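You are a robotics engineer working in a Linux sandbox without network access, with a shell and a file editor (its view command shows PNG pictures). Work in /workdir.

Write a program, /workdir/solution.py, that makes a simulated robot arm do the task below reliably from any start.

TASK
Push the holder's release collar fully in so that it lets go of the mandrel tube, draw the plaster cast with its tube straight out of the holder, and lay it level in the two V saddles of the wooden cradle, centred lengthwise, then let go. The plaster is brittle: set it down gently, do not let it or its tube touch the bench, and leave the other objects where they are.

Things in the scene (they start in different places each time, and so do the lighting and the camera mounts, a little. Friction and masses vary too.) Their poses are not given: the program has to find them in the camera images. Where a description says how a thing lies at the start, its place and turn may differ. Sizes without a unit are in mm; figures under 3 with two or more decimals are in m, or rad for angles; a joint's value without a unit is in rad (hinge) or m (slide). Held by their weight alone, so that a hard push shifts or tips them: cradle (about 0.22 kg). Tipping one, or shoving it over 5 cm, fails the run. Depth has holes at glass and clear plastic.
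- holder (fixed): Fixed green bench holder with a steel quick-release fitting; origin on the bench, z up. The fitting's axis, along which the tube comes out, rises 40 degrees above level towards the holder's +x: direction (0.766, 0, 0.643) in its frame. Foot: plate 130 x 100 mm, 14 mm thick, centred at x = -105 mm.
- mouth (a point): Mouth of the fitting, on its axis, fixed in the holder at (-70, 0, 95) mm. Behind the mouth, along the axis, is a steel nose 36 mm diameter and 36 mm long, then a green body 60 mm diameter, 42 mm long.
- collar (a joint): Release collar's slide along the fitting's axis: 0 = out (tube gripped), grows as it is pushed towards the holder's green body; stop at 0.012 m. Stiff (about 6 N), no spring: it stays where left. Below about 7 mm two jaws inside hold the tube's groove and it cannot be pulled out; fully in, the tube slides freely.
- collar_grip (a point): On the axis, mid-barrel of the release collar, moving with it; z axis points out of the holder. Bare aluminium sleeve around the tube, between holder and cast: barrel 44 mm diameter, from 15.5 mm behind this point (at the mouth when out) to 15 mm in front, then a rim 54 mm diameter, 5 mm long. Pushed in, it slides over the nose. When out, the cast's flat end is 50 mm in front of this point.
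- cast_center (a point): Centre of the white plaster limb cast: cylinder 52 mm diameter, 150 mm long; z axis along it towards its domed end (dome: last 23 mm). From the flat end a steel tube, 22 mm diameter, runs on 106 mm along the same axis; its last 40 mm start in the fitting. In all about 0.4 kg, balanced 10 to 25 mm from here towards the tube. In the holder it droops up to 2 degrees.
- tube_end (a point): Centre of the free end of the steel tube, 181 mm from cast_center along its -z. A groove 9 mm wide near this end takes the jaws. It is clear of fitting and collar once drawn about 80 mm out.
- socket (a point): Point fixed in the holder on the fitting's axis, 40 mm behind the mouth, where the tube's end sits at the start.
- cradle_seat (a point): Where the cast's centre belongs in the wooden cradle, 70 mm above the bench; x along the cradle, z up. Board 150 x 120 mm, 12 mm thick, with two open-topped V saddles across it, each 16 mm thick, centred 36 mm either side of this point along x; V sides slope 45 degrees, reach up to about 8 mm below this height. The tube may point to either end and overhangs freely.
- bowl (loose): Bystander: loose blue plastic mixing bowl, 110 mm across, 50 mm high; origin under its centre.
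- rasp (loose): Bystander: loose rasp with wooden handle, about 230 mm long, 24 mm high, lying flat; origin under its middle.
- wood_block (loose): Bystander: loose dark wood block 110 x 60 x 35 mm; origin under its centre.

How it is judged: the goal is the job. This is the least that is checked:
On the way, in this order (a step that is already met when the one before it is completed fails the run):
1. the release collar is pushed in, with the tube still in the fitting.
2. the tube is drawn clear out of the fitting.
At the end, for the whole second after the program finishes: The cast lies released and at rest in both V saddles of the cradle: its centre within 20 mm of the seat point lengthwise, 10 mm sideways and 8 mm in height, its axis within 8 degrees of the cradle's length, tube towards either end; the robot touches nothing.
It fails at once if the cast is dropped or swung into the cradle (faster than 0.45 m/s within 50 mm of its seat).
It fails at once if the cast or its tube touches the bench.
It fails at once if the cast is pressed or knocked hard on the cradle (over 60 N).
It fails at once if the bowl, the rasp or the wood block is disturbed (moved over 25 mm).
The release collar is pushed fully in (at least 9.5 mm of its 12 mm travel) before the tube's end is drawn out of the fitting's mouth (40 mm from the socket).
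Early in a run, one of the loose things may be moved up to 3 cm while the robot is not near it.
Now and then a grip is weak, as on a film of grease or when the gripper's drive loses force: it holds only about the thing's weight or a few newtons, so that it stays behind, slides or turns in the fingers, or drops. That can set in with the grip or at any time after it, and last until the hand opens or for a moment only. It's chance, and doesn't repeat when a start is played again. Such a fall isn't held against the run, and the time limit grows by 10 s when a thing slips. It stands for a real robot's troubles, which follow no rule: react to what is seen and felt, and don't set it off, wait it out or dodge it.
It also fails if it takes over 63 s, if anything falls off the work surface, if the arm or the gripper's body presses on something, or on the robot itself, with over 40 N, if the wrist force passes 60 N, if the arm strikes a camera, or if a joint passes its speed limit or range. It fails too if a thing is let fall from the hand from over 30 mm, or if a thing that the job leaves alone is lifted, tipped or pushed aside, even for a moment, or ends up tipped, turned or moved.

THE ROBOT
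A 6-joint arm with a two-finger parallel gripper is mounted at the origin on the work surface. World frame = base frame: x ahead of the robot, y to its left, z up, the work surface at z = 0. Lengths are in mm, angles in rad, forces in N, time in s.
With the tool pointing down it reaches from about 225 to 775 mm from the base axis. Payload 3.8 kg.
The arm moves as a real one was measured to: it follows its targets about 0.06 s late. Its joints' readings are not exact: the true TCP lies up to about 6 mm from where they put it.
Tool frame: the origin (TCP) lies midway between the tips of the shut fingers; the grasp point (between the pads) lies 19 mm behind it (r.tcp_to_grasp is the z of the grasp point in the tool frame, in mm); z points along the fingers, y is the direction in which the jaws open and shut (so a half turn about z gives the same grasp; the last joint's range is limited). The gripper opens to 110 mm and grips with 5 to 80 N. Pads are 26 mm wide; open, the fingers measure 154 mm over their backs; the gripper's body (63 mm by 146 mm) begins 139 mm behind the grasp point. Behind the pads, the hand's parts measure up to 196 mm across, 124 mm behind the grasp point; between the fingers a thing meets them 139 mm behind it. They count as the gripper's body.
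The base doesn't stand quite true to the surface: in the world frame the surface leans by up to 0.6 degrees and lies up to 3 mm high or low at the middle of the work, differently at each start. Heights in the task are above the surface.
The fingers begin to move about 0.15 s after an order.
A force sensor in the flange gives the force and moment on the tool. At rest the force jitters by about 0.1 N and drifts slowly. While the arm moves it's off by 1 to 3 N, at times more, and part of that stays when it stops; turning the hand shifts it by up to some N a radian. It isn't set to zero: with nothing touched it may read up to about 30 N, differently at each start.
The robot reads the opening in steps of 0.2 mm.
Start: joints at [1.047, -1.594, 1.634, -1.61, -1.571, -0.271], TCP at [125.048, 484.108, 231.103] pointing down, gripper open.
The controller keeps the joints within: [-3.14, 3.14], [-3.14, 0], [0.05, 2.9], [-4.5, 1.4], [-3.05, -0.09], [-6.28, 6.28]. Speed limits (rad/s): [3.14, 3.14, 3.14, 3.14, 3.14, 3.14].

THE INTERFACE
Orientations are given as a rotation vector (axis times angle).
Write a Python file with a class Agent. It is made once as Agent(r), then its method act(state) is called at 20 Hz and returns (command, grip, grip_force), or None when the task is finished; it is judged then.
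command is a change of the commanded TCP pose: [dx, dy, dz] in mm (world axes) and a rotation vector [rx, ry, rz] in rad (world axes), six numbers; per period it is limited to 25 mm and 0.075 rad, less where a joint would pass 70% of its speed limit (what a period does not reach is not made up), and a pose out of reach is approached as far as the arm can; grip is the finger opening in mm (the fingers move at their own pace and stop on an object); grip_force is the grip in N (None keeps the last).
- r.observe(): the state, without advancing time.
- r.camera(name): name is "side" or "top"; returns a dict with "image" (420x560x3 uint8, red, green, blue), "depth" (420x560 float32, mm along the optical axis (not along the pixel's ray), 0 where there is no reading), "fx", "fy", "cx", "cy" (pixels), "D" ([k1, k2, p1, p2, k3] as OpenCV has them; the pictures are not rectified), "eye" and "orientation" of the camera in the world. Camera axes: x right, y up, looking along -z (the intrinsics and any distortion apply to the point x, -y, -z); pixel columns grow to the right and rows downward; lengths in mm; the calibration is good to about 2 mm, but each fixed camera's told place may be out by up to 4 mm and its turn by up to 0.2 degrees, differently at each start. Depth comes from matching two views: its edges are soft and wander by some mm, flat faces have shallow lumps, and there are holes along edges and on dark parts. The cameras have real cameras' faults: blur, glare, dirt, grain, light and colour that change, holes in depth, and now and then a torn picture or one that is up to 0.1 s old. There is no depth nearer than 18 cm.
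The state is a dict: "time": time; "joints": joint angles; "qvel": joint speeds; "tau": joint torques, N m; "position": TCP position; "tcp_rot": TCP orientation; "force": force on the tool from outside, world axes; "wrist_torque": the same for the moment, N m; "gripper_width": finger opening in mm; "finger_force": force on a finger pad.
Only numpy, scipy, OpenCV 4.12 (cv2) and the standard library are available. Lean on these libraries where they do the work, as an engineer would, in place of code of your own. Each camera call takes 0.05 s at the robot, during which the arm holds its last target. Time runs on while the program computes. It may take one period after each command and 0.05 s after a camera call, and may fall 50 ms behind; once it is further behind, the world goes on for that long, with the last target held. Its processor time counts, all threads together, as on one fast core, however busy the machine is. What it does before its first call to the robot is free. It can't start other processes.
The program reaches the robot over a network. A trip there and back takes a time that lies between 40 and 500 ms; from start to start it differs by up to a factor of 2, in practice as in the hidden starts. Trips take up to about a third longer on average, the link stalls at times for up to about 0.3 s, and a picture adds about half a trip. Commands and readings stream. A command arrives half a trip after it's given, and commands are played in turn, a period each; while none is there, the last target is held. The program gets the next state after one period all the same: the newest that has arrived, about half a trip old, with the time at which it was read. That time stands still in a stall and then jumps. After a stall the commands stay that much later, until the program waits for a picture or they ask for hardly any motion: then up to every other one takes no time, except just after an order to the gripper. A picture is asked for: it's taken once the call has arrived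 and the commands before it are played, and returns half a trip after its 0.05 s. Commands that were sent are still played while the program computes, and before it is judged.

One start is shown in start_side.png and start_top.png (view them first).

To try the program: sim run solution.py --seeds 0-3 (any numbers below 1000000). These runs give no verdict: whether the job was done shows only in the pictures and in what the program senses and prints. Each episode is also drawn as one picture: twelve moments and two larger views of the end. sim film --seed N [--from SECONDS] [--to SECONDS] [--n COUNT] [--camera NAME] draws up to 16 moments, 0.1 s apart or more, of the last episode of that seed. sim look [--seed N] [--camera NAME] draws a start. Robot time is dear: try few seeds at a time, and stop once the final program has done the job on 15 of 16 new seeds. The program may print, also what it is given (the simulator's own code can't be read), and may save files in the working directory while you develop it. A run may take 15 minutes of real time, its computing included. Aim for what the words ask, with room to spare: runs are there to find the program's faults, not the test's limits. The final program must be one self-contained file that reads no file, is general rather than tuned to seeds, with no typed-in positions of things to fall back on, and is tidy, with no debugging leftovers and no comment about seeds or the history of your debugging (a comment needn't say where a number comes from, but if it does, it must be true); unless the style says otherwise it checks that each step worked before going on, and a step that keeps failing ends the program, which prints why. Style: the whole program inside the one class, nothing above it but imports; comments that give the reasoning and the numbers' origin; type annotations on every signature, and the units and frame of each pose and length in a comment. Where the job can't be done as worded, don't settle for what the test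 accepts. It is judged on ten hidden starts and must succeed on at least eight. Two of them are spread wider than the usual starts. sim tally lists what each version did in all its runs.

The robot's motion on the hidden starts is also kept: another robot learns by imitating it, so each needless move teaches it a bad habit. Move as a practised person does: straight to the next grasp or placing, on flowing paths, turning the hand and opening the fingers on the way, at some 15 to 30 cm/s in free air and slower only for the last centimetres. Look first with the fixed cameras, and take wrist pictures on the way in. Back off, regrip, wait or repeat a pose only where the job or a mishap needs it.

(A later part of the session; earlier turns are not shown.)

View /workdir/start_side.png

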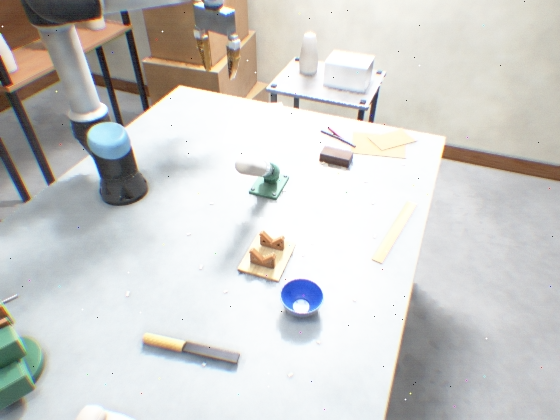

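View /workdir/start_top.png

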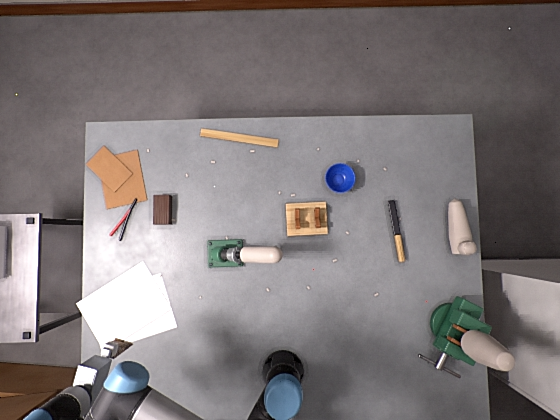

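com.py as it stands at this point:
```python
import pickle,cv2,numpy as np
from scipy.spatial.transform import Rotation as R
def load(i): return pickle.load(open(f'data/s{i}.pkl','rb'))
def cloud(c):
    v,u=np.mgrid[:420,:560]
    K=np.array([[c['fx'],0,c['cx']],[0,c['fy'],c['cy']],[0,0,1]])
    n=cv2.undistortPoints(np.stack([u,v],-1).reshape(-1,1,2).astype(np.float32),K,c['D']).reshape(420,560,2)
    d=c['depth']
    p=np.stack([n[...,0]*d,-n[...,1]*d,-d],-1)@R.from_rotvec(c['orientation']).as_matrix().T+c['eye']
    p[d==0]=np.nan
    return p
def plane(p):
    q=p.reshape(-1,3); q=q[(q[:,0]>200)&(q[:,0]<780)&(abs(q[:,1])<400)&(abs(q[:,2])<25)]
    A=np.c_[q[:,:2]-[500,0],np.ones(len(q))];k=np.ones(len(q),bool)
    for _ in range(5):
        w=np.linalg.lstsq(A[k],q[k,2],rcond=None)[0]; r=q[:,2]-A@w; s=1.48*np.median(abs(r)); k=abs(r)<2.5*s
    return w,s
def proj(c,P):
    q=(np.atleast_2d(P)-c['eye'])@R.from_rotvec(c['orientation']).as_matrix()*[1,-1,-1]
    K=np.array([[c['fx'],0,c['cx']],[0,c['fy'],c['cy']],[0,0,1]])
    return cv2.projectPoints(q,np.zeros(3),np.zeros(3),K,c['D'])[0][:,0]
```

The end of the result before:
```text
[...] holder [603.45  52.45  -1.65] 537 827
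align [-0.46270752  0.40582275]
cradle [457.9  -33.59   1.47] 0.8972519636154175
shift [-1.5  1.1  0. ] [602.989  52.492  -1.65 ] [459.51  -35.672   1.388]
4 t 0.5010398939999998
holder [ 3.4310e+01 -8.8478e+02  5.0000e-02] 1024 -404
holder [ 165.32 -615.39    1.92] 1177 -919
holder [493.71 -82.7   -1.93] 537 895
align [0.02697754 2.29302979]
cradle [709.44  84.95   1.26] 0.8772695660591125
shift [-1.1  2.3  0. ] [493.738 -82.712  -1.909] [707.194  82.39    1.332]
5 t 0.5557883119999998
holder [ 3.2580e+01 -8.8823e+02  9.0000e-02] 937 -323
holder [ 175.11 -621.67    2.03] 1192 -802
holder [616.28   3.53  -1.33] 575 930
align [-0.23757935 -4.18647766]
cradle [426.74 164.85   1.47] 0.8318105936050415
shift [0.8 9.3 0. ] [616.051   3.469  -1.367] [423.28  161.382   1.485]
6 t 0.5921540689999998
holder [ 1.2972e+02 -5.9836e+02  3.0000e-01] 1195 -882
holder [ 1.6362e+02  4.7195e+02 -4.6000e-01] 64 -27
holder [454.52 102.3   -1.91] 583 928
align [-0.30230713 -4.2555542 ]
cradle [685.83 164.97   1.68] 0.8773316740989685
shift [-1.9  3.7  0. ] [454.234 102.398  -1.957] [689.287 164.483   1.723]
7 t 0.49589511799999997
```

```bash
cd /workdir; cat solution.py tail0.py > dev.py; sim run dev.py --seeds 0; cat data/r_*.txt | awk '($2!="app"&&$2!="carry"&&NR%2==0)||NR%6==0'; ls pics
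```

```text
seed 0: ran (25.74 s, 0.36 s of it while the program computed)
  peaks (forces smoothed over 0.04 s; joint_speed as a share of its limit): {'wrist_N': 25.61, 'joint_speed': 0.35}
  printed:
    holder [ 5.2150e+01 -9.1081e+02 -1.0000e-02] 507 -413
    holder [ 172.09 -616.38    1.99] 1255 -955
    holder [ 1.6930e+02  4.7277e+02 -4.2000e-01] 69 -14
    holder [634.47 -70.32  -1.77] 601 936
    align [-0.76171875 -2.36132812]
    cradle [482.38  62.49   1.68] 0.9249167442321777
    shift [-6.  -1.3  0. ] [633.725 -70.167  -1.791] [485.468  63.203   1.69 ]
    data/r_630_482
seed 0 drawn, picture: /workdir/pics/film_9_0.png
1 run
 1.10 app    p  124.9  485.8  242.6 | e   9.89 -27.19   0.11 | F   -5.4   -0.9    8.0 | T  -0.11  -0.24  -0.05 | w 110.5 ff  0.0
 1.38 app    p  149.7  468.8  242.6 | e  28.12 -76.55   0.71 | F   -7.7    3.3    9.0 | T  -0.68  -0.42  -0.05 | w  80.4 ff  0.0
 1.68 app    p  215.4  423.5  242.6 | e  30.10 -80.36   2.68 | F   -4.8   -0.7    8.2 | T  -0.05  -0.32  -0.05 | w  80.0 ff  0.0
 1.97 app    p  282.4  376.8  242.0 | e  31.33 -82.18   6.26 | F   -5.5   -2.5    8.8 | T  -0.05  -0.57  -0.08 | w  80.0 ff  0.0
 2.30 app    p  358.6  322.8  240.5 | e  27.94 -73.00  10.30 | F   -8.4   -0.3    7.2 | T  -0.07  -0.93  -0.07 | w  80.0 ff  0.0
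 2.59 app    p  424.7  275.0  238.1 | e  28.08 -74.54  15.72 | F   -7.6    0.4    8.9 | T  -0.06  -1.27  -0.07 | w  80.0 ff  0.0
 2.89 app    p  492.1  225.0  234.3 | e  26.66 -73.56  21.73 | F   -7.4   -1.1    8.9 | T  -0.06  -1.58  -0.08 | w  80.0 ff  0.0
 3.20 app    p  560.2  172.2  228.0 | e  23.80 -69.32  29.05 | F   -9.4   -0.3    9.6 | T  -0.04  -1.84  -0.09 | w  80.0 ff  0.0
 3.50 app    p  623.5  118.2  217.0 | e  16.11 -48.38  53.68 | F  -12.2   -1.8    9.0 | T  -0.01  -2.02  -0.09 | w  80.0 ff  0.0
 3.77 app    p  661.1   65.1  188.3 | e   0.20   0.03  83.22 | F   -9.2   -3.3    8.3 | T   0.29  -1.93  -0.09 | w  80.0 ff  0.0
 4.08 app    p  649.4   12.7  124.5 | e   0.01  -0.09  32.00 | F   -9.6   -1.8   10.3 | T  -0.01  -2.05  -0.08 | w  80.0 ff  0.0
 4.40 app    p  644.8   -7.6   99.7 | e  -0.03  -0.08   0.27 | F  -10.8   -0.3    9.3 | T  -0.05  -2.06  -0.09 | w  80.0 ff  0.0
 4.69 close  p  644.8   -7.7   99.5 | e   0.01  -0.01   0.01 | F    0.2    0.2    0.1 | T  -0.00   0.01  -0.02 | w  80.0 ff  0.0
 4.80 close  p  644.8   -7.8   99.5 | e   0.00  -0.01   0.00 | F    0.0   -0.0    0.1 | T  -0.01   0.02  -0.01 | w  80.0 ff  0.0
 4.89 close  p  644.9   -7.7   99.5 | e   0.01  -0.01   0.02 | F   -0.0    0.0    0.2 | T  -0.02   0.00  -0.01 | w  80.0 ff  0.0
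 4.97 close  p  644.9   -7.7   99.5 | e   0.01  -0.00   0.02 | F    0.1    0.1    0.3 | T   0.00   0.00  -0.01 | w  80.0 ff  0.0
 5.09 close  p  644.9   -7.7   99.5 | e   0.01  -0.00   0.01 | F    0.1    0.0    0.1 | T  -0.02   0.02   0.00 | w  47.7 ff  0.0
 5.20 close  p  645.1   -7.8   99.6 | e  -0.04   0.28   0.06 | F   -0.7   -3.5    1.3 | T   1.19  -0.27  -0.04 | w  42.3 ff 10.0
 5.30 close  p  645.1   -7.8   99.6 | e  -0.05   0.28   0.05 | F   -0.8   -3.7    1.2 | T   1.19  -0.26  -0.05 | w  42.3 ff 10.0
 5.38 close  p  645.1   -7.8   99.6 | e  -0.04   0.28   0.06 | F   -0.6   -3.9    1.0 | T   1.19  -0.29  -0.06 | w  42.3 ff 10.0
 5.49 close  p  645.1   -7.8   99.6 | e  -0.03   0.28   0.04 | F   -0.5   -3.9    1.0 | T   1.18  -0.26  -0.06 | w  42.3 ff 10.0
 5.60 close  p  645.1   -7.8   99.6 | e  -0.03   0.28   0.06 | F   -0.4   -3.6    1.4 | T   1.19  -0.25  -0.05 | w  42.3 ff 10.0
 5.69 close  p  645.1   -7.8   99.6 | e  -0.04   0.27   0.05 | F   -0.5   -3.6    1.2 | T   1.21  -0.27  -0.05 | w  42.3 ff 10.0
 5.80 close  p  645.1   -7.8   99.6 | e  -0.05   0.28   0.05 | F   -0.7   -3.6    1.3 | T   1.20  -0.28  -0.06 | w  42.3 ff 10.0
 5.89 adm    p  645.1   -7.8   99.6 | e  -0.04   0.21   0.06 | F   -0.5   -3.4    1.2 | T   1.19  -0.26  -0.06 | w  42.3 ff 10.0
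 5.96 adm    p  645.1   -7.8   99.6 | e  -0.03   0.14   0.05 | F   -0.9   -3.5    1.2 | T   1.17  -0.25  -0.05 | w  42.3 ff 10.0
 6.10 adm    p  645.1   -7.8   99.6 | e  -0.03   0.08   0.06 | F   -0.6   -3.4    0.8 | T   1.12  -0.25  -0.04 | w  42.3 ff 10.0
 6.19 adm    p  645.2   -7.8   99.5 | e  -0.02   0.04   0.04 | F   -0.5   -2.8    1.1 | T   0.93  -0.20  -0.05 | w  42.3 ff 10.0
 6.29 adm    p  645.2   -7.8   99.5 | e  -0.02   0.02   0.04 | F   -0.0   -2.2    0.9 | T   0.73  -0.15  -0.04 | w  42.3 ff 10.0
 6.40 adm    p  645.2   -7.8   99.5 | e  -0.02   0.02   0.04 | F   -0.0   -1.6    0.6 | T   0.53  -0.09  -0.04 | w  42.2 ff 10.0
 6.48 adm    p  645.2   -7.8   99.5 | e  -0.03   0.01   0.03 | F   -0.0   -1.1    0.3 | T   0.41  -0.05  -0.02 | w  42.2 ff 10.0
 6.60 adm    p  645.2   -7.8   99.5 | e  -0.02   0.01   0.04 | F    0.3   -0.8    0.3 | T   0.25  -0.01  -0.04 | w  42.2 ff 10.0
 6.68 adm    p  645.3   -7.8   99.5 | e  -0.02   0.00   0.03 | F    0.2   -0.8    0.3 | T   0.19  -0.01  -0.03 | w  42.2 ff 10.0
 6.80 adm    p  645.3   -7.8   99.6 | e  -0.03   0.01   0.04 | F    0.4   -0.3   -0.1 | T   0.12   0.02  -0.02 | w  42.2 ff 10.0
 6.88 adm    p  645.3   -7.8   99.5 | e  -0.02   0.00   0.05 | F    0.4   -0.1    0.3 | T   0.08   0.03  -0.03 | w  42.2 ff 10.0
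 6.99 adm    p  645.3   -7.8   99.5 | e  -0.02   0.01   0.03 | F    0.3   -0.3   -0.1 | T   0.05   0.05  -0.04 | w  42.2 ff 10.0
 7.09 adm    p  645.3   -7.8   99.5 | e  -0.01   0.01   0.02 | F    0.2    0.2    0.1 | T   0.02   0.04  -0.04 | w  42.2 ff 10.0
 7.20 adm    p  645.3   -7.9   99.5 | e  -0.03   0.01   0.02 | F    0.1    0.1    0.0 | T   0.03   0.05  -0.02 | w  42.2 ff 10.0
 7.28 adm    p  645.3   -7.9   99.5 | e  -0.02   0.02   0.03 | F    0.2    0.0    0.1 | T   0.02   0.05  -0.02 | w  42.2 ff 10.0
 7.40 sq     p  645.3   -7.9   99.5 | e  -0.02   0.01  -0.00 | F    0.4    0.0    0.1 | T   0.02   0.06  -0.02 | w  42.2 ff 10.0
 7.48 sq     p  645.3   -7.8   99.5 | e  -0.02   0.01   0.03 | F    0.2   -0.0   -0.0 | T   0.03   0.05  -0.03 | w  42.2 ff 10.0
 7.59 sq     p  645.3   -7.8   99.5 | e  -0.02  -0.01   0.03 | F    0.4    0.3   -0.1 | T  -0.04   0.08  -0.07 | w  41.5 ff 30.0
 7.69 sq     p  645.3   -7.8   99.5 | e  -0.02   0.00   0.04 | F    0.2    0.0   -0.3 | T  -0.03   0.09  -0.06 | w  41.5 ff 30.0
 7.80 sq     p  645.3   -7.8   99.5 | e  -0.02  -0.00   0.04 | F    0.3    0.1   -0.2 | T  -0.03   0.09  -0.07 | w  41.5 ff 30.0
 7.90 push   p  645.3   -7.8   99.6 | e  -0.73   0.01   0.05 | F    0.3    0.4   -0.1 | T  -0.05   0.09  -0.06 | w  41.5 ff 30.0
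 7.99 push   p  645.3   -7.9   99.5 | e  -1.43  -0.00   0.03 | F    0.4    0.2   -0.0 | T  -0.04   0.10  -0.07 | w  41.5 ff 30.0
 8.09 push   p  645.3   -7.7   99.5 | e  -2.01  -0.01   0.09 | F    1.8    1.1   -0.8 | T  -0.27   0.56  -0.06 | w  41.5 ff 30.0
 8.18 push   p  645.3   -7.6   99.4 | e  -2.58   0.01   0.07 | F    5.9    3.0   -1.3 | T  -0.91   1.80  -0.08 | w  41.5 ff 30.0
 8.30 push   p  645.4   -7.2   99.0 | e  -2.66   0.01   0.09 | F    6.1    2.9   -1.2 | T  -0.95   1.85  -0.08 | w  41.5 ff 30.0
 8.36 push   p  645.5   -6.9   98.8 | e  -2.95   0.02   0.08 | F    6.7    3.2   -1.0 | T  -0.97   1.83  -0.07 | w  41.5 ff 30.0
 8.49 push   p  645.6   -6.2   98.1 | e  -2.71  -0.00   0.07 | F    6.3    3.1   -1.3 | T  -0.98   1.84  -0.09 | w  41.5 ff 30.0
 8.60 push   p  645.8   -5.6   97.7 | e  -2.64  -0.01   0.08 | F    6.3    3.1   -1.1 | T  -0.99   1.84  -0.08 | w  41.5 ff 30.0
 8.69 push   p  645.9   -5.1   97.2 | e  -2.70  -0.00   0.07 | F    6.3    3.4   -1.2 | T  -1.01   1.83  -0.10 | w  41.5 ff 30.0
 8.77 push   p  646.0   -4.7   96.9 | e  -2.88  -0.00   0.10 | F    6.0    2.9   -1.2 | T  -1.01   1.84  -0.08 | w  41.5 ff 30.0
 8.89 push   p  646.1   -4.1   96.3 | e  -2.70  -0.01   0.07 | F    6.4    3.5   -1.3 | T  -1.04   1.83  -0.07 | w  41.5 ff 30.0
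 8.99 push   p  646.2   -3.5   95.9 | e  -2.71  -0.01   0.09 | F    6.8    3.5   -1.4 | T  -1.05   1.83  -0.07 | w  41.5 ff 30.0
 9.10 push   p  646.3   -3.0   95.4 | e  -2.62  -0.02   0.07 | F    6.4    3.8   -1.2 | T  -1.09   1.84  -0.08 | w  41.5 ff 30.0
 9.18 push   p  646.4   -2.5   95.0 | e  -2.76  -0.02   0.07 | F    6.6    3.6   -1.3 | T  -1.08   1.84  -0.07 | w  41.5 ff 30.0
 9.30 push   p  646.6   -1.9   94.5 | e  -2.64  -0.03   0.07 | F    6.6    3.5   -1.2 | T  -1.09   1.84  -0.08 | w  41.5 ff 30.0
 9.38 push   p  646.7   -1.5   94.1 | e  -2.76  -0.03   0.07 | F    6.2    3.3   -1.5 | T  -1.10   1.83  -0.08 | w  41.5 ff 30.0
 9.45 push   p  646.7   -1.1   93.8 | e  -2.97  -0.03   0.07 | F    6.4    3.6   -1.4 | T  -1.10   1.84  -0.08 | w  41.5 ff 30.0
 9.58 push   p  646.9   -0.4   93.2 | e  -2.74  -0.05   0.08 | F    6.4    3.5   -1.3 | T  -1.13   1.83  -0.09 | w  41.5 ff 30.0
 9.69 push   p  647.0    0.0   92.8 | e  -2.83  -0.05   0.08 | F    6.4    3.4   -1.3 | T  -1.16   1.83  -0.07 | w  41.5 ff 30.0
 9.80 push   p  647.1    0.6   92.4 | e  -2.80  -0.05   0.07 | F    6.4    3.7   -1.3 | T  -1.15   1.85  -0.07 | w  41.5 ff 30.0
 9.88 push   p  647.2    1.0   92.0 | e  -2.96  -0.05   0.09 | F    6.5    3.8   -1.4 | T  -1.16   1.85  -0.08 | w  41.5 ff 30.0
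 9.99 push   p  647.3    1.4   91.6 | e  -3.04  -0.04   0.07 | F   10.1    5.3   -1.8 | T  -1.61   2.97  -0.08 | w  41.5 ff 30.0
10.10 hold   p  647.4    1.6   91.5 | e  -3.22  -0.02   0.05 | F   15.3    7.4   -2.2 | T  -2.34   4.53  -0.10 | w  41.5 ff 30.0
10.19 hold   p  647.4    1.7   91.4 | e  -3.07  -0.00   0.05 | F   18.8    8.9   -2.9 | T  -2.88   5.75  -0.18 | w  41.5 ff 30.0
10.30 hold   p  647.4    1.8   91.2 | e  -2.81   0.01   0.03 | F   22.8   10.4   -2.4 | T  -3.36   6.90  -0.17 | w  41.5 ff 30.0
10.39 hold   p  647.5    1.9   91.1 | e  -2.71   0.04   0.03 | F   23.6   11.2   -2.4 | T  -3.58   7.34  -0.19 | w  41.5 ff 30.0
10.50 open   p  647.5    1.9   91.2 | e  -2.71   0.03   0.03 | F   23.6   11.1   -2.7 | T  -3.58   7.26  -0.19 | w  41.5 ff 30.0
10.60 open   p  647.5    1.9   91.2 | e  -2.72   0.03   0.03 | F   23.7   10.9   -2.8 | T  -3.56   7.24  -0.19 | w  41.5 ff 30.0
10.70 open   p  647.5    1.9   91.1 | e  -2.71   0.03   0.03 | F   23.5   11.0   -2.5 | T  -3.59   7.22  -0.20 | w  41.5 ff 30.0
10.80 open   p  647.5    1.9   91.1 | e  -2.71   0.03   0.03 | F   23.5   11.2   -2.5 | T  -3.58   7.25  -0.18 | w  41.5 ff 30.0
10.88 open   p  647.9    3.1   90.2 | e  -1.19   0.14   0.13 | F    0.0    0.1    0.3 | T   0.00  -0.15   0.00 | w  50.7 ff  0.0
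11.00 open   p  647.9    3.9   89.4 | e  -0.07  -0.00   0.02 | F    0.1   -0.3    0.5 | T  -0.02   0.01  -0.00 | w  77.3 ff  0.0
11.09 open   p  647.9    3.9   89.4 | e  -0.01  -0.01   0.01 | F    0.3   -0.1    0.2 | T  -0.00   0.00  -0.00 | w  79.7 ff  0.0
11.29 app    p  647.9    3.9   89.4 | e   4.58  -0.00   0.19 | F    0.3    0.0    0.6 | T   0.00   0.01  -0.01 | w  80.0 ff  0.0
11.59 app    p  646.7   -0.6   92.8 | e  66.50  -0.15   2.19 | F   -1.4    0.7   -0.3 | T  -0.02  -0.23  -0.01 | w  80.0 ff  0.0
11.89 app    p  635.0  -53.7  135.5 | e  60.42   0.07   0.85 | F    0.9   -1.0    2.1 | T   0.02   0.09  -0.02 | w  80.0 ff  0.0
12.18 app    p  624.8  -99.6  172.3 | e  10.14   0.08   0.18 | F    0.8   -0.4    0.6 | T  -0.00   0.30  -0.03 | w  80.0 ff  0.0
12.50 app    p  622.9 -107.5  178.5 | e  -0.05  -0.01   0.03 | F   -0.1   -0.0   -0.5 | T   0.00   0.08  -0.01 | w  80.0 ff  0.0
12.59 close  p  622.9 -107.5  178.4 | e  -0.01  -0.02  -0.01 | F    0.0    0.0    0.0 | T   0.00   0.00   0.00 | w  80.0 ff  0.0
12.70 close  p  623.0 -107.5  178.4 | e   0.01  -0.02   0.01 | F   -0.0   -0.3   -0.1 | T   0.02   0.02  -0.01 | w  80.0 ff  0.0
12.80 close  p  623.0 -107.4  178.4 | e   0.01  -0.02   0.01 | F    0.1   -0.2   -0.2 | T   0.01   0.02   0.01 | w  80.0 ff  0.0
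12.88 close  p  623.0 -107.5  178.4 | e   0.00  -0.02   0.01 | F    0.1   -0.3   -0.2 | T   0.00   0.02   0.02 | w  80.0 ff  0.0
13.00 close  p  623.0 -107.4  178.4 | e   0.01  -0.02   0.01 | F    0.1   -0.3    0.0 | T   0.01   0.03   0.00 | w  62.9 ff  0.0
13.07 close  p  623.0 -107.4  178.4 | e  -0.00   0.03   0.05 | F   -0.0   -0.5   -0.5 | T  -0.01   0.02   0.05 | w  50.1 ff 10.0
13.18 close  p  623.0 -107.4  178.4 | e   0.00   0.01   0.04 | F   -0.1   -0.6   -0.5 | T   0.07  -0.02   0.04 | w  50.1 ff 10.0
13.29 close  p  623.0 -107.4  178.4 | e  -0.00   0.00   0.05 | F   -0.0   -0.5   -0.5 | T   0.09   0.01   0.04 | w  50.1 ff 10.0
13.38 close  p  623.0 -107.4  178.5 | e  -0.00  -0.01   0.07 | F   -0.1   -0.7   -0.4 | T   0.07  -0.01   0.04 | w  50.1 ff 10.0
13.48 close  p  623.0 -107.4  178.5 | e   0.00  -0.02   0.07 | F   -0.1   -0.4   -0.5 | T   0.03  -0.00   0.04 | w  50.1 ff 10.0
13.59 close  p  623.0 -107.4  178.4 | e   0.01  -0.02   0.05 | F   -0.0   -0.5   -0.4 | T   0.06  -0.01   0.05 | w  50.1 ff 10.0
13.68 close  p  623.0 -107.4  178.4 | e   0.01  -0.02   0.04 | F   -0.1   -0.6   -0.6 | T   0.04  -0.02   0.04 | w  50.1 ff 10.0
13.80 close  p  623.0 -107.4  178.4 | e   0.02  -0.02   0.04 | F    0.2   -0.3   -0.4 | T   0.02  -0.02   0.03 | w  50.1 ff 10.0
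13.90 close  p  623.1 -107.4  178.4 | e   0.01  -0.01   0.05 | F    0.2   -0.4   -0.5 | T   0.00  -0.02   0.03 | w  50.1 ff 10.0
13.98 close  p  623.0 -107.5  178.4 | e   0.01  -0.03   0.03 | F    0.2   -0.5   -0.6 | T  -0.00  -0.02   0.04 | w  50.1 ff 10.0
14.06 sq     p  623.1 -107.5  178.4 | e  -0.00  -0.02   0.05 | F    0.1   -0.4   -0.5 | T  -0.01  -0.01   0.03 | w  50.1 ff 10.0
14.19 sq     p  623.1 -107.5  178.4 | e  -0.00  -0.01   0.05 | F    0.2   -0.4   -0.4 | T  -0.00  -0.01   0.03 | w  50.1 ff 10.0
14.29 sq     p  623.1 -107.5  178.4 | e   0.02  -0.01   0.03 | F   -0.3   -0.9   -0.5 | T   0.23  -0.05   0.02 | w  49.0 ff 40.0
14.38 sq     p  623.1 -107.5  178.4 | e  -0.00   0.04   0.05 | F   -0.1   -0.8   -0.0 | T   0.21  -0.06  -0.01 | w  49.0 ff 40.0
14.50 sq     p  623.1 -107.4  178.4 | e   0.02   0.04   0.05 | F   -0.2   -0.7   -0.3 | T   0.20  -0.06   0.00 | w  49.0 ff 40.0
14.59 draw   p  623.1 -107.5  178.4 | e   2.01   0.04  -0.01 | F   -0.3   -0.8   -0.2 | T   0.21  -0.03  -0.00 | w  49.0 ff 40.0
14.69 draw   p  623.1 -107.4  178.4 | e   6.02   0.03  -0.15 | F   -0.0   -0.7   -0.2 | T   0.19  -0.04   0.01 | w  49.0 ff 40.0
14.79 draw   p  623.1 -107.4  178.4 | e  10.01   0.04  -0.27 | F    0.0   -0.8   -0.1 | T   0.19  -0.03   0.00 | w  49.0 ff 40.0
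14.90 draw   p  622.7 -108.7  179.4 | e  12.39  -0.14  -0.48 | F   -7.1   -1.4    1.1 | T   0.47  -2.27   0.19 | w  49.0 ff 39.9
15.00 draw   p  621.9 -111.9  182.1 | e  12.09  -0.11  -0.52 | F   -4.0   -0.8    2.6 | T   0.31  -1.32   0.13 | w  49.0 ff 39.9
15.09 draw   p  621.3 -114.9  184.6 | e  12.18  -0.13  -0.60 | F   -3.0   -0.2    2.2 | T   0.19  -0.94   0.11 | w  49.0 ff 39.9
15.18 draw   p  620.6 -117.8  187.0 | e  12.40  -0.14  -0.66 | F   -2.8   -0.5    2.6 | T   0.13  -0.78   0.07 | w  49.0 ff 40.0
15.28 draw   p  620.0 -120.5  189.3 | e  12.70  -0.15  -0.69 | F   -2.4   -0.8    3.2 | T   0.10  -0.73   0.03 | w  49.0 ff 40.0
15.39 draw   p  619.2 -124.0  192.3 | e  12.02  -0.15  -0.68 | F   -1.7   -0.8    3.3 | T   0.07  -0.72   0.04 | w  49.0 ff 40.0
15.50 draw   p  618.5 -127.3  195.1 | e  11.68  -0.16  -0.68 | F   -1.7   -0.6    3.0 | T   0.06  -0.72   0.04 | w  49.0 ff 40.0
15.59 draw   p  617.8 -130.0  197.4 | e  12.02  -0.18  -0.70 | F   -1.8   -0.8    3.4 | T   0.05  -0.70   0.02 | w  49.0 ff 40.0
15.68 draw   p  617.3 -132.5  199.6 | e  12.69  -0.17  -0.73 | F   -2.5   -1.4    3.2 | T   0.05  -0.69   0.01 | w  49.0 ff 40.0
15.80 draw   p  616.4 -136.3  202.8 | e  11.68  -0.16  -0.69 | F   -2.7   -0.3    3.1 | T   0.04  -0.70   0.01 | w  49.0 ff 40.0
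15.90 draw   p  615.8 -139.2  205.4 | e  11.69  -0.17  -0.69 | F   -2.6   -0.5    3.2 | T   0.03  -0.69   0.03 | w  49.0 ff 40.0
16.00 draw   p  615.1 -142.2  207.9 | e  11.69  -0.17  -0.70 | F   -2.0   -0.2    2.7 | T   0.02  -0.67  -0.00 | w  49.0 ff 40.0
16.09 draw   p  614.5 -145.0  210.3 | e  12.03  -0.17  -0.71 | F   -2.5   -0.6    2.8 | T   0.02  -0.70   0.02 | w  49.0 ff 40.0
16.18 draw   p  613.9 -147.7  212.6 | e  12.36  -0.16  -0.71 | F   -1.8   -0.4    3.3 | T   0.04  -0.69   0.02 | w  49.0 ff 40.0
16.30 draw   p  613.1 -151.2  215.6 | e  11.70  -0.17  -0.71 | F   -1.9   -0.6    3.8 | T   0.02  -0.68   0.01 | w  49.0 ff 40.0
16.40 draw   p  612.4 -154.2  218.2 | e  11.70  -0.16  -0.71 | F   -1.5    0.4    3.6 | T   0.02  -0.69   0.01 | w  49.0 ff 40.0
16.50 draw   p  611.8 -157.2  220.8 | e  11.70  -0.15  -0.70 | F   -2.5   -0.6    3.1 | T   0.03  -0.70   0.02 | w  49.0 ff 40.0
16.60 draw   p  611.2 -159.7  223.0 | e  12.33  -0.13  -0.70 | F   -2.4   -0.3    3.0 | T   0.06  -0.77   0.02 | w  49.0 ff 40.0
16.67 draw   p  610.9 -161.2  224.2 | e  14.38  -0.18  -0.82 | F   -2.6   -0.0    2.7 | T   0.02  -0.73  -0.01 | w  49.0 ff 40.0
16.78 draw   p  610.1 -164.7  227.2 | e  13.72  -0.15  -0.78 | F   -2.3   -0.1    3.3 | T   0.03  -0.68  -0.00 | w  49.0 ff 40.0
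16.89 draw   p  609.4 -167.9  230.0 | e  13.37  -0.16  -0.76 | F   -1.9   -1.4    3.2 | T   0.04  -0.68  -0.01 | w  49.0 ff 40.0
16.96 draw   p  608.9 -169.9  231.7 | e  14.69  -0.15  -0.81 | F   -1.8   -0.2    3.9 | T   0.01  -0.68   0.02 | w  49.0 ff 40.0
17.10 hold   p  608.0 -174.1  235.3 | e  11.04  -0.16  -0.69 | F   -2.2   -0.8    2.4 | T   0.02  -0.67   0.01 | w  49.0 ff 40.0
17.18 hold   p  607.4 -176.6  237.5 | e   7.70  -0.16  -0.58 | F   -2.5    0.2    3.2 | T   0.01  -0.69   0.01 | w  49.0 ff 40.0
17.28 hold   p  606.8 -179.6  240.1 | e   3.71  -0.15  -0.43 | F   -2.3   -0.3    3.1 | T   0.04  -0.68   0.01 | w  49.0 ff 40.0
17.40 hold   p  606.3 -182.1  242.3 | e   0.34  -0.10  -0.27 | F   -1.4   -0.1    3.3 | T   0.01  -0.55   0.03 | w  49.0 ff 40.0
17.49 hold   p  606.2 -182.1  242.2 | e   0.37  -0.15  -0.32 | F   -2.0   -0.4    3.7 | T   0.03  -0.67   0.01 | w  49.0 ff 40.0
17.60 carry  p  606.2 -182.1  242.2 | e   0.38  -0.07  -0.38 | F   -1.9   -0.4    3.9 | T   0.02  -0.66   0.01 | w  49.0 ff 40.0
18.38 carry  p  606.2 -182.0  242.1 | e -19.68  22.70 -19.60 | F   -2.0   -0.2    3.5 | T   0.03  -0.67   0.01 | w  49.0 ff 40.0
18.75 carry  p  596.1 -162.1  243.6 | e -52.55  53.42 -40.62 | F   -0.5   -2.0    3.4 | T   0.27  -0.54   0.00 | w  49.0 ff 40.0
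19.06 carry  p  563.6  -97.8  245.2 | e -71.70  43.36 -13.36 | F   -0.5    1.4    0.5 | T  -0.13   0.27  -0.05 | w  49.0 ff 40.0
19.36 carry  p  531.5  -34.9  234.9 | e -71.83  27.72  34.73 | F   -0.0    2.5    0.7 | T  -0.53   1.58  -0.00 | w  49.0 ff 40.0
19.64 carry  p  504.2   19.3  205.7 | e -42.06  15.21  73.23 | F   -3.7    2.4   -2.8 | T  -0.69   1.71  -0.01 | w  49.0 ff 40.0
19.97 carry  p  485.1   57.1  142.4 | e  -5.71   1.93  45.65 | F   -1.3    2.5   -2.6 | T  -0.70   1.69   0.00 | w  49.0 ff 40.0
20.26 carry  p  482.0   62.6   99.3 | e   0.11  -0.50   4.26 | F   -2.0    2.0   -1.5 | T  -0.66   1.84   0.01 | w  49.0 ff 40.0
20.56 down   p  482.2   62.6   94.7 | e   0.06  -0.25  -0.22 | F    0.0    0.0    0.0 | T   0.00   0.00   0.00 | w  49.0 ff 40.0
21.23 down   p  482.2   62.6   94.7 | e   0.08  -0.25   2.15 | F   -0.1   -0.2    0.0 | T  -0.00   0.00   0.00 | w  49.0 ff 40.0
21.34 down   p  482.2   62.6   94.7 | e   0.06  -0.25   7.84 | F    0.1   -0.0    0.0 | T  -0.02   0.01   0.01 | w  49.0 ff 40.0
21.46 down   p  482.3   62.6   93.8 | e   0.04  -0.15  12.62 | F   -0.6    0.2   -0.3 | T  -0.00  -0.01  -0.01 | w  49.0 ff 40.0
21.54 down   p  482.3   62.6   90.5 | e   0.05  -0.16  12.10 | F   -0.7    0.9   -0.9 | T  -0.02  -0.01   0.00 | w  49.0 ff 40.0
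21.66 down   p  482.2   62.6   83.5 | e   0.06  -0.26   5.50 | F   -1.1    0.5    0.8 | T  -0.04  -0.01   0.01 | w  49.0 ff 40.0
21.75 hold   p  482.3   62.6   80.0 | e   0.06  -0.14   2.25 | F   -1.5   -1.3   -4.8 | T   0.29  -0.11   0.01 | w  49.0 ff 43.0
21.86 hold   p  482.9   62.6   78.6 | e  -0.03   0.46   0.94 | F   -0.8   -0.1  -13.5 | T  -0.11  -0.38   0.00 | w  49.0 ff 48.4
21.93 hold   p  483.0   62.6   78.5 | e  -0.03   0.54   0.83 | F   -1.2    0.8  -15.0 | T  -0.37  -0.44  -0.00 | w  49.0 ff 48.9
22.06 hold   p  483.1   62.6   78.5 | e  -0.04   0.59   0.75 | F   -1.4    1.0  -15.1 | T  -0.41  -0.46  -0.02 | w  49.0 ff 49.4
22.15 open   p  483.1   62.6   78.5 | e  -0.04   0.59   0.75 | F   -1.4    1.3  -14.9 | T  -0.43  -0.47  -0.00 | w  49.0 ff 49.4
22.15 open   p  483.1   62.6   78.5 | e  -0.04   0.59   0.75 | F   -1.4    1.3  -14.9 | T  -0.43  -0.47  -0.00 | w  49.0 ff 49.4
22.35 open   p  483.1   62.6   78.4 | e  -0.04   0.59   0.75 | F   -1.6    1.0  -14.8 | T  -0.41  -0.46  -0.03 | w  49.0 ff 49.4
22.46 open   p  483.1   62.6   78.5 | e  -0.04   0.59   0.76 | F   -1.4    0.9  -14.8 | T  -0.42  -0.45  -0.03 | w  49.0 ff 49.4
22.56 open   p  483.1   62.6   78.4 | e  -0.04   0.59   0.75 | F   -1.1    1.0  -14.9 | T  -0.40  -0.47  -0.00 | w  49.0 ff 49.4
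22.66 open   p  483.7   62.5   78.7 | e  -0.21   1.25   1.01 | F   -0.1   -3.1  -11.4 | T   0.75  -0.06   0.03 | w  68.0 ff  3.1
22.75 open   p  483.4   62.4   78.5 | e  -0.21   0.89   0.80 | F    0.2   -3.9  -10.6 | T   1.07   0.04   0.03 | w  78.3 ff  5.0
22.96 app    p  483.4   62.4   78.5 | e  -0.22   0.92  -4.06 | F   -0.1   -3.7  -10.5 | T   1.10   0.04   0.01 | w  80.0 ff  5.0
23.25 app    p  482.6   62.5   80.8 | e  -0.07   0.09 -63.95 | F   -0.1    0.3   -1.8 | T   0.01   0.00  -0.00 | w  80.0 ff  0.7
23.55 app    p  482.7   62.5  137.9 | e  -0.02   0.16 -32.06 | F   -0.8   -0.8   -4.0 | T  -0.07  -0.07  -0.03 | w  80.0 ff  0.0
film_9_0.png
t.png
u.png
```

View /workdir/pics/film_9_0.png

```bash
cd /workdir; cat > sh.py <<'E'
from com import *
import sys
P=pickle.load(open(sys.argv[1],'rb'));T=[]
for n,c,st in P[2:]:
    u=proj(c,st['position'])[0].astype(int);u=np.clip(u,80,[480,340]);sl=np.s_[u[1]-80:u[1]+80,u[0]-80:u[0]+80];h=cloud(c)[...,2]
    im=cv2.applyColorMap(np.uint8(np.clip(np.sqrt(np.clip(np.nan_to_num(h)+10,0,None)/350)*255,0,255)),cv2.COLORMAP_TURBO);im[np.isnan(h)]=0
    T.append(np.hstack([cv2.resize(x[sl],None,fx=3,fy=3,interpolation=2) for x in(c['image'][...,::-1],im)]))
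if len(T)%2:T.append(T[0]*0)
cv2.imwrite('pics/t.png',np.vstack([np.hstack(T[i:i+2]) for i in range(0,len(T),2)]))
E
python3 sh.py data/r_630_482.pkl
```

View /workdir/pics/t.png

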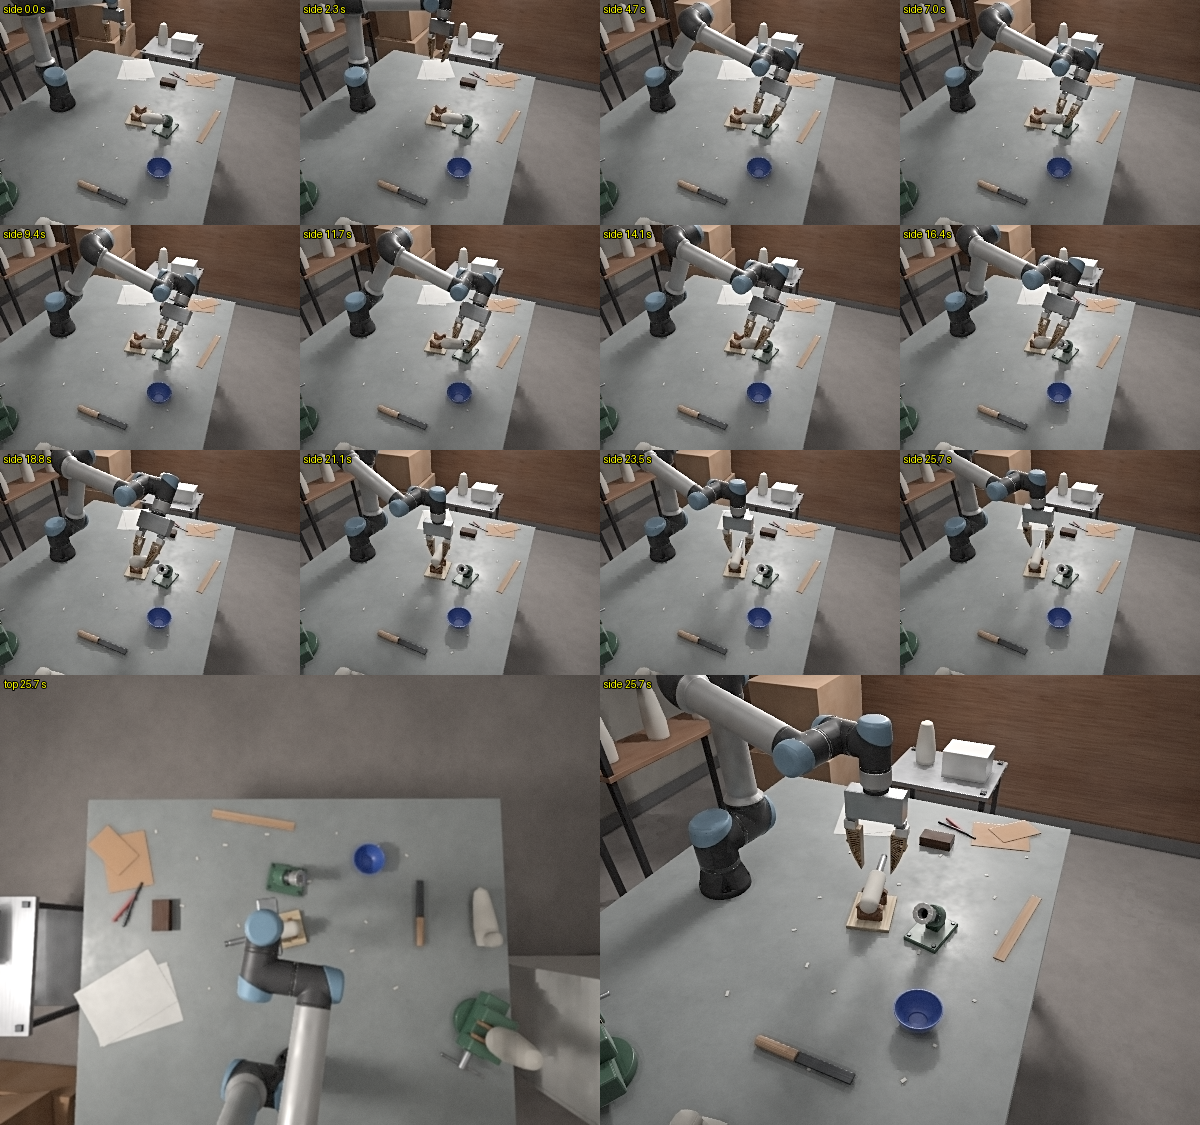

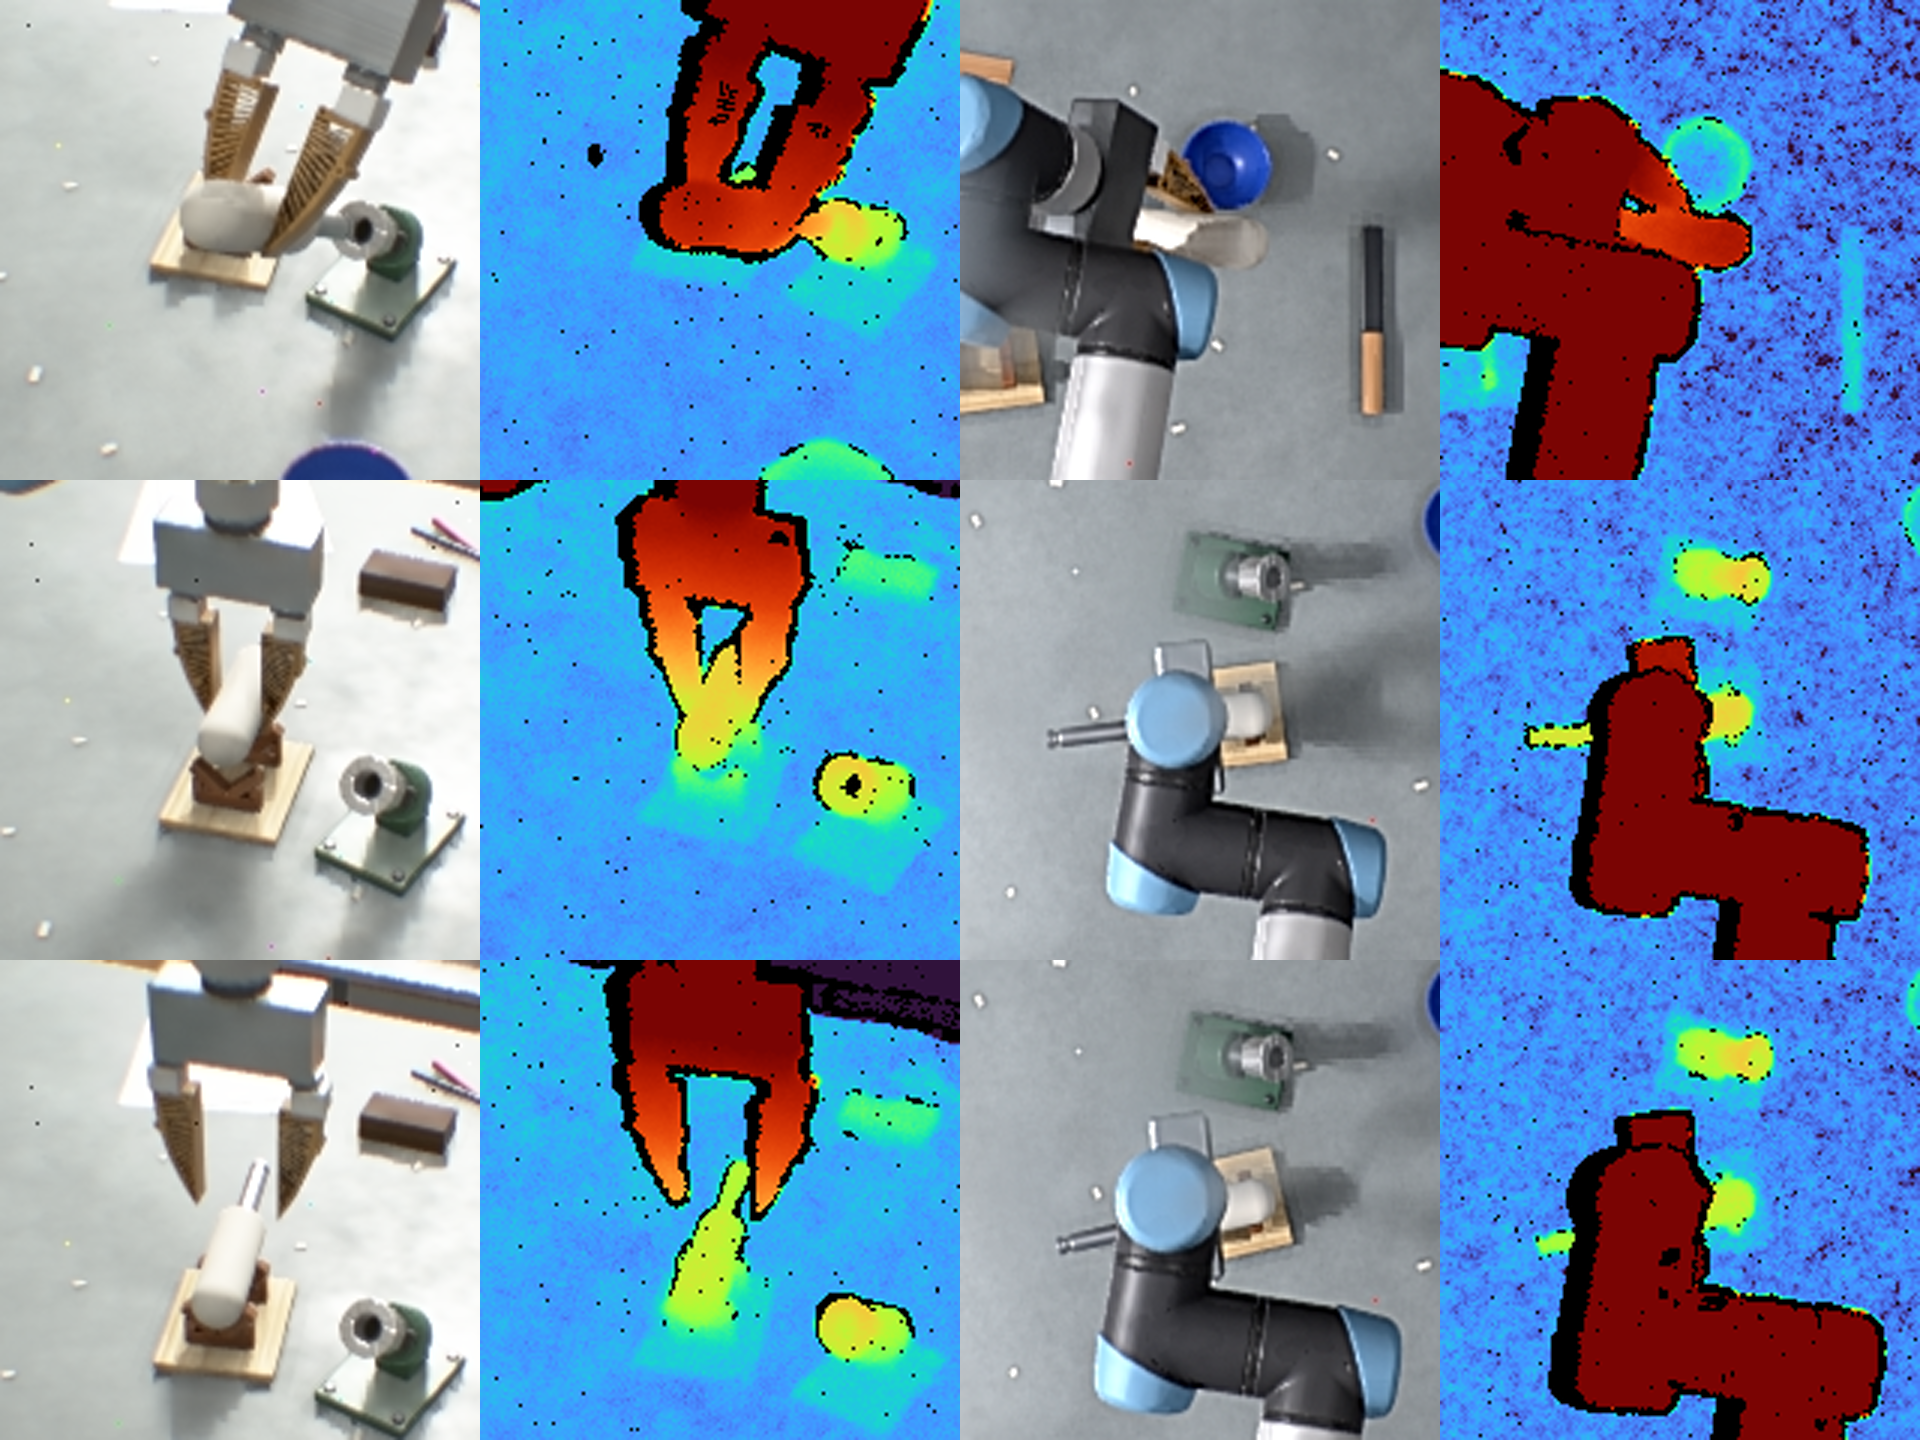

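```bash
cd /workdir; cat > an.py <<'E'
from com import *
import sys,solution
P=pickle.load(open(sys.argv[1],'rb'))
class Rb:
    tcp_to_grasp=-18.9;k=-1
    def camera(s,n):s.k+=1;return P[s.k][1]
a=solution.Agent(Rb());a.state=P[0][2];a._survey();rows=[]
def sc(P,i,j,oa,ob,k):
    h=np.histogram2d(P[:,j]+ob,P[:,i]+oa,bins=(150,150),range=((0,150*k),(0,150*k)))[0]
    im=cv2.cvtColor(cv2.resize(np.uint8(np.clip(np.sqrt(h)*130,0,255)),None,fx=2,fy=2,interpolation=0),8)
    return im
for n,c,st in P[2:]:
    p=a._look(n);a.state=st;a._read();ax=a.rot.apply([1,0,0])
    q=a.rot.inv().apply(p-a.pos)
    g=lambda p,x:a._cast_gap(p,x[:3],a._direction(*x[3:]))
    fing=(abs(q[:,0])<25)&(abs(q[:,1])>18)&(q[:,2]<30)
    x=a._fit(q[~fing&(a._cradle_gap(p,a.cradle)>8)],g,[5,0,0 if st['gripper_width']<60 else a.pos[2]-70,0,0],np.array([10,10,10,.1,.1]))
    print(n,a.pos.round(1),'cast in tool',x.round(3),'cradle',a._fit(p[(p[:,2]>6)&(g(q,x)>12)&~fing],a._cradle_gap,a.cradle,np.array([10,10,.1]))-a.cradle)
    k=(q[:,2]<-40)&(q[:,2]>-110)&(abs(q[:,0])<50)&(abs(q[:,1])<90);k2=(q[:,2]<-165)&(q[:,2]>-200)&(abs(q[:,0])<60)&(abs(q[:,1])<55)
    if n=='side':print('  finger x pct',np.percentile(q[k,0],[25,50,75,90]).round(1),'body',np.percentile(q[k2,0],[25,50,75]).round(1))
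    A=sc(q[abs(q[:,1])<80],0,2,150,220,2);B=sc(q[abs(q[:,0])<50],1,2,150,220,2);C=sc(q[k],0,1,75,75,1)
    for v in(-13,13):cv2.line(A,(150+v,0),(150+v,239),(0,0,255));cv2.line(C,(150+2*v,0),(150+2*v,300),(0,0,255))
    rows.append(np.vstack([A,B,C]))
cv2.imwrite('pics/t.png',np.hstack(rows))
E
python3 an.py data/r_630_482.pkl
```

View /workdir/pics/t.png

```text
holder [ 5.2150e+01 -9.1081e+02 -1.0000e-02] 507 -413
holder [ 172.09 -616.38    1.99] 1255 -955
holder [ 1.6930e+02  4.7277e+02 -4.2000e-01] 69 -14
holder [634.47 -70.32  -1.77] 601 936
align [-0.76171875 -2.36132812]
cradle [482.38  62.49   1.68] 0.9249167442321777
shift [-6.  -1.3  0. ] [633.725 -70.167  -1.791] [485.468  63.203   1.69 ]
side [ 606.2 -182.1  242.1] cast in tool [ 3.035e+00 -1.057e+00  2.107e+00  1.000e-03  7.000e-03] cradle [  6.93206111 -18.16532529  -0.02102521]
  finger x pct [ 2.6  6.2  9.  11.5] body [20.3 21.5 22.9]
top [ 606.2 -182.1  242.1] cast in tool [ 5.408  1.446  1.151 -0.034  0.034] cradle [ -0.19471275 -15.81717065   0.01916557]
side [482.2  62.6  94.7] cast in tool [ 5.832 -0.094  1.606  0.02   0.02 ] cradle [  1.42521232 -17.51207399   0.0282765 ]
  finger x pct [ 9.8 12.9 15.4 16.7] body [24.5 26.2 28.1]
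top [482.2  62.6  94.7] cast in tool [ 3.801  0.427  0.074 -0.015 -0.008] cradle [  1.67672583 -17.35301997   0.03541902]
side [482.5  62.5 170.1] cast in tool [ 5.4890e+00  1.3222e+01  1.0281e+02 -1.0300e-01 -3.0000e-03] cradle [-10.6635105  -15.82159381   0.11840092]
  finger x pct [10.  12.6 14.7 16.3] body [23.6 25.8 27.8]
top [482.5  62.6 170. ] cast in tool [ 3.78900e+00  1.34230e+01  1.01352e+02 -1.09000e-01 -1.80000e-02] cradle [ -7.61141765 -16.1078268    0.02551402]
```

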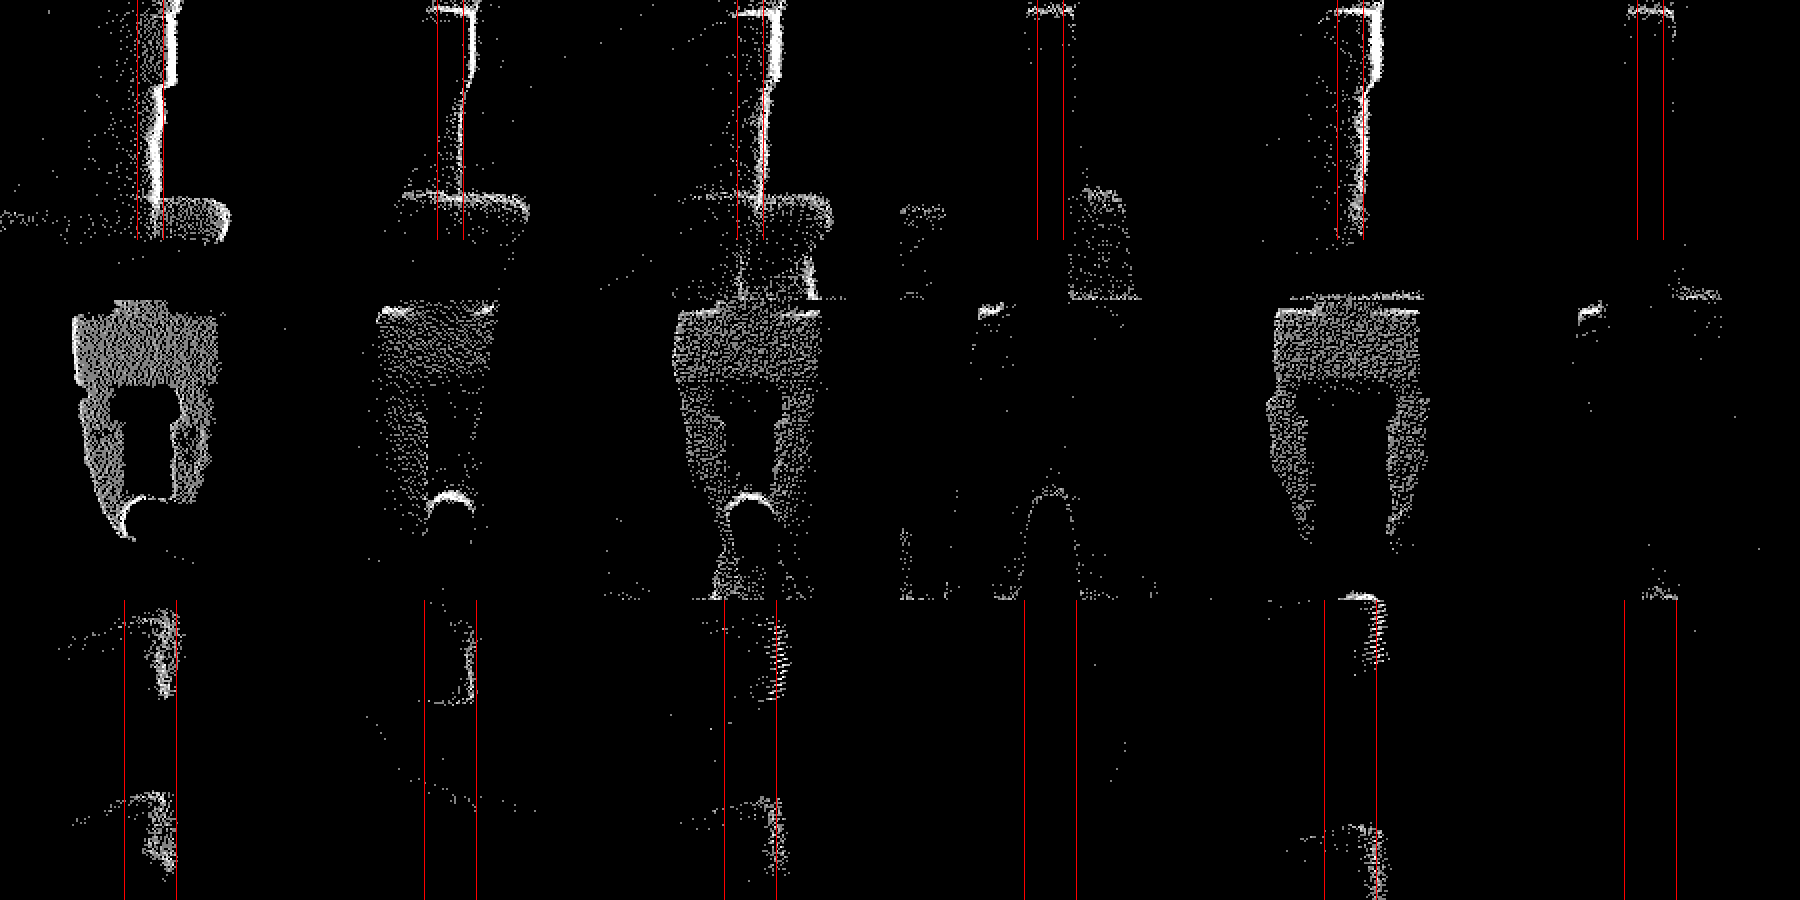

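```bash
cd /workdir; cat > fk.py <<'E'
from com import *
def fk(q):
    T=np.eye(4)
    for t,d,a,al in zip(q,[162.5,0,0,133.3,99.7,99.6],[0,-425,-392.2,0,0,0],[np.pi/2,0,0,np.pi/2,-np.pi/2,0]):
        c,s,ca,sa=np.cos(t),np.sin(t),np.cos(al),np.sin(al)
        T=T@[[c,-s*ca,s*sa,a*c],[s,c*ca,-c*sa,a*s],[0,sa,ca,d],[0,0,0,1]]
    return np.diag([-1,-1,1,1])@T
for n,c,st in pickle.load(open('data/r_630_482.pkl','rb'))[::2]:
    T=fk(st['joints']);print(st['joints'].round(2),T[:3,:3].T@(st['position']-T[:3,3]))
E
python3 fk.py
```

```text
[ 1.05 -1.59  1.63 -1.61 -1.57 -0.27] [ -0.64755411  -0.28406497 241.19209195]
[-0.2  -1.21  1.36 -1.7  -2.23 -1.54] [ 8.21680687e-02 -2.36171006e-01  2.40856370e+02]
[-0.16 -1.54  1.98 -2.01 -1.56 -1.85] [  0.30396523  -0.64593517 241.12078557]
[-0.16 -1.6   1.84 -1.8  -1.56 -1.85] [  0.29245592  -0.6487882  241.15902865]
```

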